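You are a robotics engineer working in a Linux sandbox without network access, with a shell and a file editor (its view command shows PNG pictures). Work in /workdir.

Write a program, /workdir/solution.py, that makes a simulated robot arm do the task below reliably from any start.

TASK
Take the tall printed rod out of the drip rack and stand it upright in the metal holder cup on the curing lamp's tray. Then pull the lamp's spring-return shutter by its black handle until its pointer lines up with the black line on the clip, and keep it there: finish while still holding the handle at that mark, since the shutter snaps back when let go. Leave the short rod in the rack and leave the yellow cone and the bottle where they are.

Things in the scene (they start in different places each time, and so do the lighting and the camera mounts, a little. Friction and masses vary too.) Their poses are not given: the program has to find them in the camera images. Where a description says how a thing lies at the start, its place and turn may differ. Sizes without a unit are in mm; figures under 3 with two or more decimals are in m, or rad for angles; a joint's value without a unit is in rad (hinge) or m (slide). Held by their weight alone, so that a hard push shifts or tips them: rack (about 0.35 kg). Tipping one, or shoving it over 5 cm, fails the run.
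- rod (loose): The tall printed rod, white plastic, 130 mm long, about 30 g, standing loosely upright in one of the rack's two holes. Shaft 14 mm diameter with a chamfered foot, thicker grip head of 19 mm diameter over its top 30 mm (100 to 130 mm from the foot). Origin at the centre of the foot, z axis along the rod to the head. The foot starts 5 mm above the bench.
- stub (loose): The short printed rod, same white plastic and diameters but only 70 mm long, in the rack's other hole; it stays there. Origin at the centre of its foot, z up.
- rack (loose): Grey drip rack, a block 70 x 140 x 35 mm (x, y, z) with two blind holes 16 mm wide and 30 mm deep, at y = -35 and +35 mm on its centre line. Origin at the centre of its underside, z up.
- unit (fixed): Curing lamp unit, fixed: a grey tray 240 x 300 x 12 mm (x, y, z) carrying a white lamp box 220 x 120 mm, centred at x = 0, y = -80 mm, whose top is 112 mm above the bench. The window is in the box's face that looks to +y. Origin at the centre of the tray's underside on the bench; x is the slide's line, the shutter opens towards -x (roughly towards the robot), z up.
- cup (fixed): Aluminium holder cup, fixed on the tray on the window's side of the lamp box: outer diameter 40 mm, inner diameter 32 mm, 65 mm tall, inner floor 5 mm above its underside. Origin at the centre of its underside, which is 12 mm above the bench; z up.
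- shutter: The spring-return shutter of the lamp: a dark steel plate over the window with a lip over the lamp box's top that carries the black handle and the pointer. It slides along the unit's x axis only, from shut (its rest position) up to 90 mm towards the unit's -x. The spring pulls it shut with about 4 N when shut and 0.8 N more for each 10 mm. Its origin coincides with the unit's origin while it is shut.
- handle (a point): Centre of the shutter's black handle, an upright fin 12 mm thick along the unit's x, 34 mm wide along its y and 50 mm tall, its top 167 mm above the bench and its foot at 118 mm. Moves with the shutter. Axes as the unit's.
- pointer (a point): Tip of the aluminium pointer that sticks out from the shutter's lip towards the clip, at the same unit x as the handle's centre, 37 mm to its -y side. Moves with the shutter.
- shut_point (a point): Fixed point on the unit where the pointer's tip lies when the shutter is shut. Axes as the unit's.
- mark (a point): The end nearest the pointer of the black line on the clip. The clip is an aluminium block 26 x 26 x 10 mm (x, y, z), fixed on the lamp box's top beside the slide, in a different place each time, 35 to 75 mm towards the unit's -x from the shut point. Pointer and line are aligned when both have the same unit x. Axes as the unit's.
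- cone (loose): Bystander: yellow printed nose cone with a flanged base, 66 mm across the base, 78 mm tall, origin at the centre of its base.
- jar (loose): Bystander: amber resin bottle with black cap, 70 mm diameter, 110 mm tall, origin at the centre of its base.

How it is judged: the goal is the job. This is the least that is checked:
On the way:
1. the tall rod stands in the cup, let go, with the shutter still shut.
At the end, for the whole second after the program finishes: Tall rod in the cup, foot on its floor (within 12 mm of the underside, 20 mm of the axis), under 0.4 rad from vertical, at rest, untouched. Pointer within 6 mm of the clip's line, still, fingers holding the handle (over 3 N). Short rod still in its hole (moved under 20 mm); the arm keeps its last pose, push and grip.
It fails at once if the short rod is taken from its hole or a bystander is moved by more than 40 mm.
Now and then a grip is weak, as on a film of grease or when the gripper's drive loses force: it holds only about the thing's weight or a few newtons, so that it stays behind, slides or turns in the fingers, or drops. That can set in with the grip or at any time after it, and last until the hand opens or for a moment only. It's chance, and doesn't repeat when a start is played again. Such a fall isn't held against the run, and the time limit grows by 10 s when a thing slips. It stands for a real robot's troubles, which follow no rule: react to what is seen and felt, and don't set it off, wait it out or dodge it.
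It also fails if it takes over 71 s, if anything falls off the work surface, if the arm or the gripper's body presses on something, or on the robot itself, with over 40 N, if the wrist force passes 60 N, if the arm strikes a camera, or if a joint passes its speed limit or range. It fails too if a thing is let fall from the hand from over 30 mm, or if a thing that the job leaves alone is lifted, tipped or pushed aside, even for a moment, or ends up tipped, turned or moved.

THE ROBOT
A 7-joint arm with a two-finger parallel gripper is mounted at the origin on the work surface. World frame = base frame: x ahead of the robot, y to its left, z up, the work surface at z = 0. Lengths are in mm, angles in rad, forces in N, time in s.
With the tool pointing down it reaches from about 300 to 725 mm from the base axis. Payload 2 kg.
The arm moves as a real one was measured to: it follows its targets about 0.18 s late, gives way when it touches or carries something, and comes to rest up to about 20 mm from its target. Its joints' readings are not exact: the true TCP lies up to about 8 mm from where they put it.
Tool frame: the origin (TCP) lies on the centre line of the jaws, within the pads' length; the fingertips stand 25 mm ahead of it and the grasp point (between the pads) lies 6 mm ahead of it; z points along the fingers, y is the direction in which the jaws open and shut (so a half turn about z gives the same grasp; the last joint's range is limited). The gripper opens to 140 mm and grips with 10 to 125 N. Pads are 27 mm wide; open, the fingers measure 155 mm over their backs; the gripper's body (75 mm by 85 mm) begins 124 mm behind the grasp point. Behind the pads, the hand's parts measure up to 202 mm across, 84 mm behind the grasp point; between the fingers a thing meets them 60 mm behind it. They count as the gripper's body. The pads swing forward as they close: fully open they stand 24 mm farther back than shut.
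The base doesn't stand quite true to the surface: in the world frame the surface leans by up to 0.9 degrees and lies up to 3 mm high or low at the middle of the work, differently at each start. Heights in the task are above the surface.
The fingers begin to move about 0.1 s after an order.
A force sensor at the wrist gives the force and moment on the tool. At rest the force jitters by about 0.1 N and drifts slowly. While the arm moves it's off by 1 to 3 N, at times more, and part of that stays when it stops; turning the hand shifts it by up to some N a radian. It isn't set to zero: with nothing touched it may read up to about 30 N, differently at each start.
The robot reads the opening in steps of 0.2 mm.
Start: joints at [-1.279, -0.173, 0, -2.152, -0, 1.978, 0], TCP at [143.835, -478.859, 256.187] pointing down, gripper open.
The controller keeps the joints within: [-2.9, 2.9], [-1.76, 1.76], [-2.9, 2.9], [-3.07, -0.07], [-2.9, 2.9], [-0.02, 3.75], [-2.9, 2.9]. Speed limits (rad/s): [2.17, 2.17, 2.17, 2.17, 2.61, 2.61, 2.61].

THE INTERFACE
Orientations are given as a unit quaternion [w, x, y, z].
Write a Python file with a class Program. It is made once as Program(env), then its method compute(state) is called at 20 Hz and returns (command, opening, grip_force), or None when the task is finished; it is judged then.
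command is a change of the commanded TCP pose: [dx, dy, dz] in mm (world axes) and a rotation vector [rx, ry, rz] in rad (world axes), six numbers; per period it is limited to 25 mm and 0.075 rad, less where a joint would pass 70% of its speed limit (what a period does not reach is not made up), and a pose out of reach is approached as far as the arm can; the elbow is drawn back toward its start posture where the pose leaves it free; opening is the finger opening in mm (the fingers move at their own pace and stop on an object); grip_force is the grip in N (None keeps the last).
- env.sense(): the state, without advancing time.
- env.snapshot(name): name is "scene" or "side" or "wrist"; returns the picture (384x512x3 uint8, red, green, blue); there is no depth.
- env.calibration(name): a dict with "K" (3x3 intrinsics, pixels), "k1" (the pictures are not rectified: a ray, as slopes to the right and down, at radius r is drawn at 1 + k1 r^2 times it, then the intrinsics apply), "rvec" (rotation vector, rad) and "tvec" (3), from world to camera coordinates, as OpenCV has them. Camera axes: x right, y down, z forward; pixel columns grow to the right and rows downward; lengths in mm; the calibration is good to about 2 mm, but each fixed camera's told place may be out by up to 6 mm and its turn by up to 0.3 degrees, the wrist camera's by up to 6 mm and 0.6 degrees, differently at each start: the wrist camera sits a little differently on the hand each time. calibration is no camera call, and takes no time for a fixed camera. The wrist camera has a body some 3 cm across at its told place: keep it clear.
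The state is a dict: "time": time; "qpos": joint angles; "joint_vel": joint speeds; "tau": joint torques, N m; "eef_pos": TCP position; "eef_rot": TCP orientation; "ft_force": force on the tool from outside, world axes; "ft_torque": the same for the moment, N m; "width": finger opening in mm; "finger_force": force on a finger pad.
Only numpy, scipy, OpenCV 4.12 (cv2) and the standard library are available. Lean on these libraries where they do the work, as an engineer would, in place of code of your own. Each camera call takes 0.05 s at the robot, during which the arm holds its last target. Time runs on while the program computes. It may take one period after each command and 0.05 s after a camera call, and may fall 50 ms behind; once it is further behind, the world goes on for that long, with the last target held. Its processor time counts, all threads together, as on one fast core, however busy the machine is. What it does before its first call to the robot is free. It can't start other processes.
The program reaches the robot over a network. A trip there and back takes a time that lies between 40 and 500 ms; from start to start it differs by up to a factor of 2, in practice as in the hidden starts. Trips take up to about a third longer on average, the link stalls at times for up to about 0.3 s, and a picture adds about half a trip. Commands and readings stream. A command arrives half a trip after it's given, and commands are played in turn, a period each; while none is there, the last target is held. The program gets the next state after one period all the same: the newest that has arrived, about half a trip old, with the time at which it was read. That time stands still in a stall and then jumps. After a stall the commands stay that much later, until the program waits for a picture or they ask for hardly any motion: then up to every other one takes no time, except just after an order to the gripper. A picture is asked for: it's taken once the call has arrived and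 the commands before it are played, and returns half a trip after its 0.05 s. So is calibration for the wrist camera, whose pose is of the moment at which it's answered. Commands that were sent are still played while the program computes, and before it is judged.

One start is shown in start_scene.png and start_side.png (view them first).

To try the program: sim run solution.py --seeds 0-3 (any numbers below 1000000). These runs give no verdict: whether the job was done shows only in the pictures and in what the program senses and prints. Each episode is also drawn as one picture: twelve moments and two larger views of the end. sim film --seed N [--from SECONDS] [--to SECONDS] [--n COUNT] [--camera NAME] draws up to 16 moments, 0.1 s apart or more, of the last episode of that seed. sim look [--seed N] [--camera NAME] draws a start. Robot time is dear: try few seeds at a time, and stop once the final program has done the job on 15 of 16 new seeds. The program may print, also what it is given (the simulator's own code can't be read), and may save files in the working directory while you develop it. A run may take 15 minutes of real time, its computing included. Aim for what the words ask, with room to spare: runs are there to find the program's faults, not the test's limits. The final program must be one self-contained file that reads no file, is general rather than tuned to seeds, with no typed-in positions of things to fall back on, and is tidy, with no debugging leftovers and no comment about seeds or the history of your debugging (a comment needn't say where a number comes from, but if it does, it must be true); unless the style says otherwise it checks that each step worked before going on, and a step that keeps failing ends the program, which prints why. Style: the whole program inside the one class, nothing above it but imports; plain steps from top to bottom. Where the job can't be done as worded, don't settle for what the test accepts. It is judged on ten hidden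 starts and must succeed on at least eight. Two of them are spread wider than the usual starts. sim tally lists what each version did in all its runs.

View /workdir/start_scene.png

View /workdir/start_side.png

```bash
cd /workdir; ls -la; sim --help; sim run --help; sim look --help; sim film --help; nproc; python3 -c "import cv2,scipy,numpy;print(cv2.__version__,scipy.__version__,numpy.__version__)"
```

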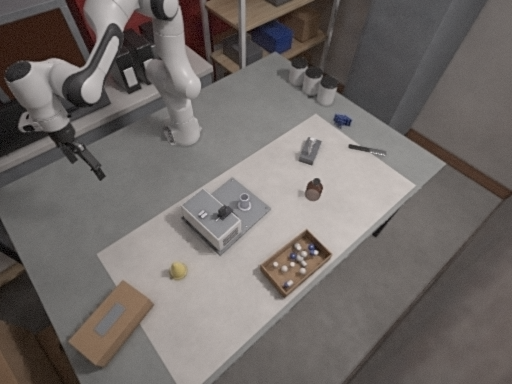

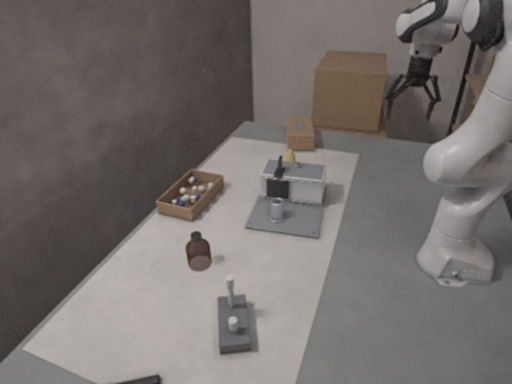

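```text
total 516
drwxr-xr-x  3 agent agent   4096 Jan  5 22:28 .
drwxr-xr-x 23 root  root    4096 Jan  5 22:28 ..
drwxr-xr-x  2 agent agent   4096 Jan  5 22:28 pics
-rw-r--r--  1 agent agent 268898 Jan  1  1970 start_scene.png
-rw-r--r--  1 agent agent 245508 Jan  1  1970 start_side.png
usage: sim [-h] {run,look,film,tally} ...

positional arguments:
  {run,look,film,tally}

options:
  -h, --help            show this help message and exit
usage: sim run [-h] [--seeds SEEDS] [--film] program

positional arguments:
  program

options:
  -h, --help     show this help message and exit
  --seeds SEEDS
  --film
usage: sim look [-h] [--seed SEED] [--camera CAMERA]

options:
  -h, --help       show this help message and exit
  --seed SEED
  --camera CAMERA
usage: sim film [-h] [--seed SEED] [--from START] [--to STOP] [--n N]
                [--camera CAMERA]

options:
  -h, --help       show this help message and exit
  --seed SEED
  --from START
  --to STOP
  --n N
  --camera CAMERA
4
4.12.0 1.16.1 2.3.5
```

```bash
cd /workdir; for s in 0 1 2 3 4 5 6 7; do sim look --seed $s; done; sim look --seed 0 --camera wrist; sim look --seed 0 --camera side; ls -la pics; sim tally
```

```text
picture: /workdir/pics/look_1.png
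picture: /workdir/pics/look_2.png
picture: /workdir/pics/look_3.png
picture: /workdir/pics/look_4.png
picture: /workdir/pics/look_5.png
picture: /workdir/pics/look_6.png
picture: /workdir/pics/look_7.png
picture: /workdir/pics/look_8.png
picture: /workdir/pics/look_9.png
picture: /workdir/pics/look_10.png
total 2640
drwxr-xr-x 2 agent agent   4096 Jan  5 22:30 .
drwxr-xr-x 3 agent agent   4096 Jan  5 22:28 ..
-rw-r--r-- 1 agent agent 274238 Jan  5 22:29 look_1.png
-rw-r--r-- 1 agent agent 248182 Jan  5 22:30 look_10.png
-rw-r--r-- 1 agent agent 274814 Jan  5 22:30 look_2.png
-rw-r--r-- 1 agent agent 273967 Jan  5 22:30 look_3.png
-rw-r--r-- 1 agent agent 270848 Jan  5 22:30 look_4.png
-rw-r--r-- 1 agent agent 276041 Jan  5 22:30 look_5.png
-rw-r--r-- 1 agent agent 275768 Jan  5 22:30 look_6.png
-rw-r--r-- 1 agent agent 277599 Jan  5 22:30 look_7.png
-rw-r--r-- 1 agent agent 263909 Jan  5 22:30 look_8.png
-rw-r--r-- 1 agent agent 240144 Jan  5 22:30 look_9.png
no runs yet
```

```bash
cd /workdir; cat > mont.py <<'E'
import sys,cv2,numpy as np
def mont(ims,c):
    h=max(i.shape[0] for i in ims);w=max(i.shape[1] for i in ims)
    r=-(-len(ims)//c);o=np.zeros((r*h,c*w,3),np.uint8)
    for k,i in enumerate(ims):o[k//c*h:k//c*h+i.shape[0],k%c*w:k%c*w+i.shape[1]]=i
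    return o
if __name__=="__main__":
    cv2.imwrite(sys.argv[1],mont([cv2.imread(f) for f in sys.argv[3:]],int(sys.argv[2])))
E
python3 mont.py m.png 3 pics/look_{1..9}.png
```

View /workdir/m.png

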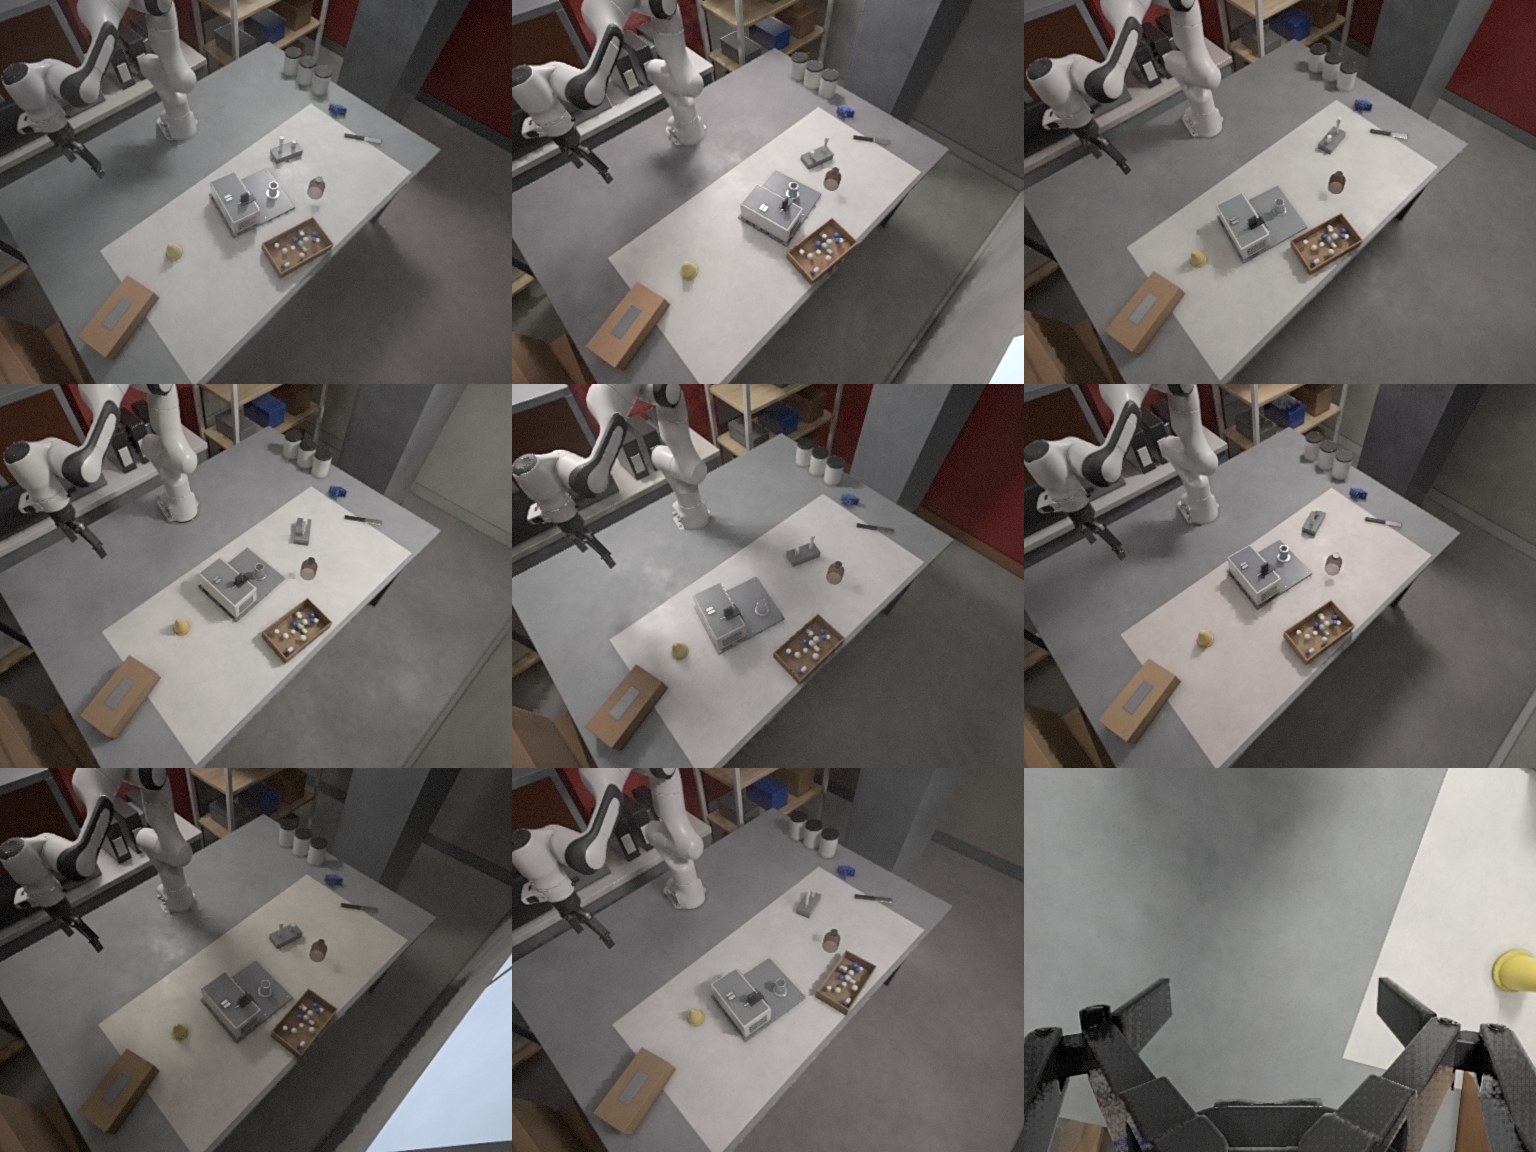

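```bash
cd /workdir; mkdir -p data; cat > probe0.py <<'E'
import numpy as np, cv2, pickle, time
from scipy.spatial.transform import Rotation as R
class Program:
    def __init__(s,env):
        s.env=env
    def compute(s,st):
        np.set_printoptions(precision=3,suppress=True)
        print(st)
        d={}
        for n in ("scene","side","wrist"):
            c=s.env.calibration(n); print(s.env.sense()['time']); im=s.env.snapshot(n); print(s.env.sense()['time'])
            Rc=R.from_rotvec(np.ravel(c['rvec'])).as_matrix(); p=-Rc.T@np.ravel(c['tvec'])
            print(n,c,p,Rc)
            d[n]=(im,c)
        Rt=R.from_quat(st['eef_rot'],scalar_first=True).as_matrix()
        print(Rt, Rt.T@(p-st['eef_pos']), Rt.T@Rc.T)
        pickle.dump(d,open('data/p0_%d.pkl'%int(abs(p[0])*1000),'wb'))
        return None
E
time sim run probe0.py --seeds 0-1; ls data pics
```

```text
seed 0: ran (1.97 s)
  peaks (forces smoothed over 0.04 s; joint_speed as a share of its limit): {'wrist_N': 0.06, 'joint_speed': 0.0}
  printed:
    {'time': 0.0, 'qpos': array([-1.279, -0.166,  0.   , -2.151, -0.   ,  1.979,  0.   ]), 'joint_vel': array([-0.004, -0.002, -0.003, -0.   ,  0.002,  0.006,  0.   ]), 'tau': array([ -0.062, -26.555,  -0.224,  24.606,   0.661,   2.756,  -0.082]), 'eef_pos': array([ 143.722, -478.471,  252.478]), 'eef_rot': array([-0.002,  0.802, -0.597, -0.003]), 'ft_force': array([ 2.206,  4.215, -7.058]), 'ft_torque': array([ 0.134, -0.005,  0.036]), 'finger_force': 0.0, 'width': 139.93800000000002}
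    0.0
    0.1417
    scene {'K': array([[313.047,   0.   , 251.674],
           [  0.   , 313.047, 194.565],
           [  0.   ,   0.   ,   1.   ]]), 'k1': 0.02654975996252797, 'rvec': array([ 2.382,  1.047, -0.297]), 'tvec': array([-352.688, -318.113, 1602.895])} [1065.037 -513.848 1181.742] [[ 0.678  0.735  0.007]
     [ 0.622 -0.568 -0.539]
     [-0.392  0.37  -0.843]]
    0.1417
    0.3417
    side {'K': array([[357.003,   0.   , 257.72 ],
           [  0.   , 357.003, 192.551],
           [  0.   ,   0.   ,   1.   ]]), 'k1': -0.07088367757150053, 'rvec': array([ 0.477, -2.582,  1.415]), 'tvec': array([521.698, 232.636, 993.887])} [249.596 851.743 725.491] [[-0.937 -0.35   0.014]
     [-0.2    0.502 -0.841]
     [ 0.287 -0.791 -0.54 ]]
    0.4333
    0.6333
    wrist {'K': array([[303.91 ,   0.   , 256.902],
           [  0.   , 303.91 , 185.881],
           [  0.   ,   0.   ,   1.   ]]), 'k1': 0.013492305137640081, 'rvec': array([-2.92 , -0.429, -0.043]), 'tvec': array([  -6.132, -513.865,  360.085])} [ 130.825 -415.544  451.623] [[ 0.958  0.288  0.001]
     [ 0.282 -0.94   0.191]
     [ 0.056 -0.183 -0.982]]
    [[ 0.288 -0.958 -0.002]
     [-0.958 -0.288  0.007]
     [-0.007  0.    -1.   ]] [ -65.416   -5.749 -198.676] [[-0.     0.98   0.198]
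     [-1.     0.    -0.001]
     [-0.001 -0.198  0.98 ]]
seed 1: ran (2.05 s)
  peaks (forces smoothed over 0.04 s; joint_speed as a share of its limit): {'wrist_N': 0.05, 'joint_speed': 0.0}
  printed:
    {'time': 0.0, 'qpos': array([-1.279, -0.166,  0.   , -2.151,  0.   ,  1.979, -0.   ]), 'joint_vel': array([-0.003, -0.001,  0.004,  0.003,  0.002,  0.003,  0.002]), 'tau': array([  0.314, -26.698,   0.215,  24.582,   0.68 ,   2.744,  -0.084]), 'eef_pos': array([ 143.723, -478.475,  252.479]), 'eef_rot': array([-0.002,  0.802, -0.597, -0.003]), 'ft_force': array([ 0.621, -4.036, -1.82 ]), 'ft_torque': array([ 0.015, -0.017,  0.014]), 'finger_force': 0.0, 'width': 139.93800000000002}
    0.0
    0.1667
    scene {'K': array([[313.047,   0.   , 251.674],
           [  0.   , 313.047, 194.565],
           [  0.   ,   0.   ,   1.   ]]), 'k1': 0.02654975996252797, 'rvec': array([ 2.369,  1.003, -0.314]), 'tvec': array([-371.721, -299.525, 1585.507])} [1081.693 -524.442 1138.695] [[ 0.695  0.719 -0.003]
     [ 0.592 -0.575 -0.564]
     [-0.407  0.391 -0.826]]
    0.1667
    0.375
    side {'K': array([[357.003,   0.   , 257.72 ],
           [  0.   , 357.003, 192.551],
           [  0.   ,   0.   ,   1.   ]]), 'k1': -0.07088367757150053, 'rvec': array([ 0.428, -2.59 ,  1.407]), 'tvec': array([ 532.197,  209.268, 1018.826])} [258.06  872.698 732.691] [[-0.946 -0.325 -0.006]
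     [-0.172  0.516 -0.839]
     [ 0.276 -0.793 -0.543]]
    0.4917
    0.7
    wrist {'K': array([[303.91 ,   0.   , 256.902],
           [  0.   , 303.91 , 185.881],
           [  0.   ,   0.   ,   1.   ]]), 'k1': 0.013492305137640081, 'rvec': array([-2.92 , -0.429, -0.043]), 'tvec': array([  -6.131, -513.869,  360.088])} [ 130.824 -415.542  451.633] [[ 0.958  0.288  0.001]
     [ 0.282 -0.94   0.191]
     [ 0.056 -0.183 -0.982]]
    [[ 0.288 -0.958 -0.002]
     [-0.958 -0.288  0.007]
     [-0.007 -0.    -1.   ]] [ -65.418   -5.751 -198.687] [[-0.     0.98   0.198]
     [-1.     0.    -0.001]
     [-0.001 -0.198  0.98 ]]
2 run
data:
p0_130823.pkl
p0_130825.pkl

pics:
look_1.png
look_10.png
look_2.png
look_3.png
look_4.png
look_5.png
look_6.png
look_7.png
look_8.png
look_9.png

real	0m2.659s
user	0m0.023s
sys	0m0.010s
```

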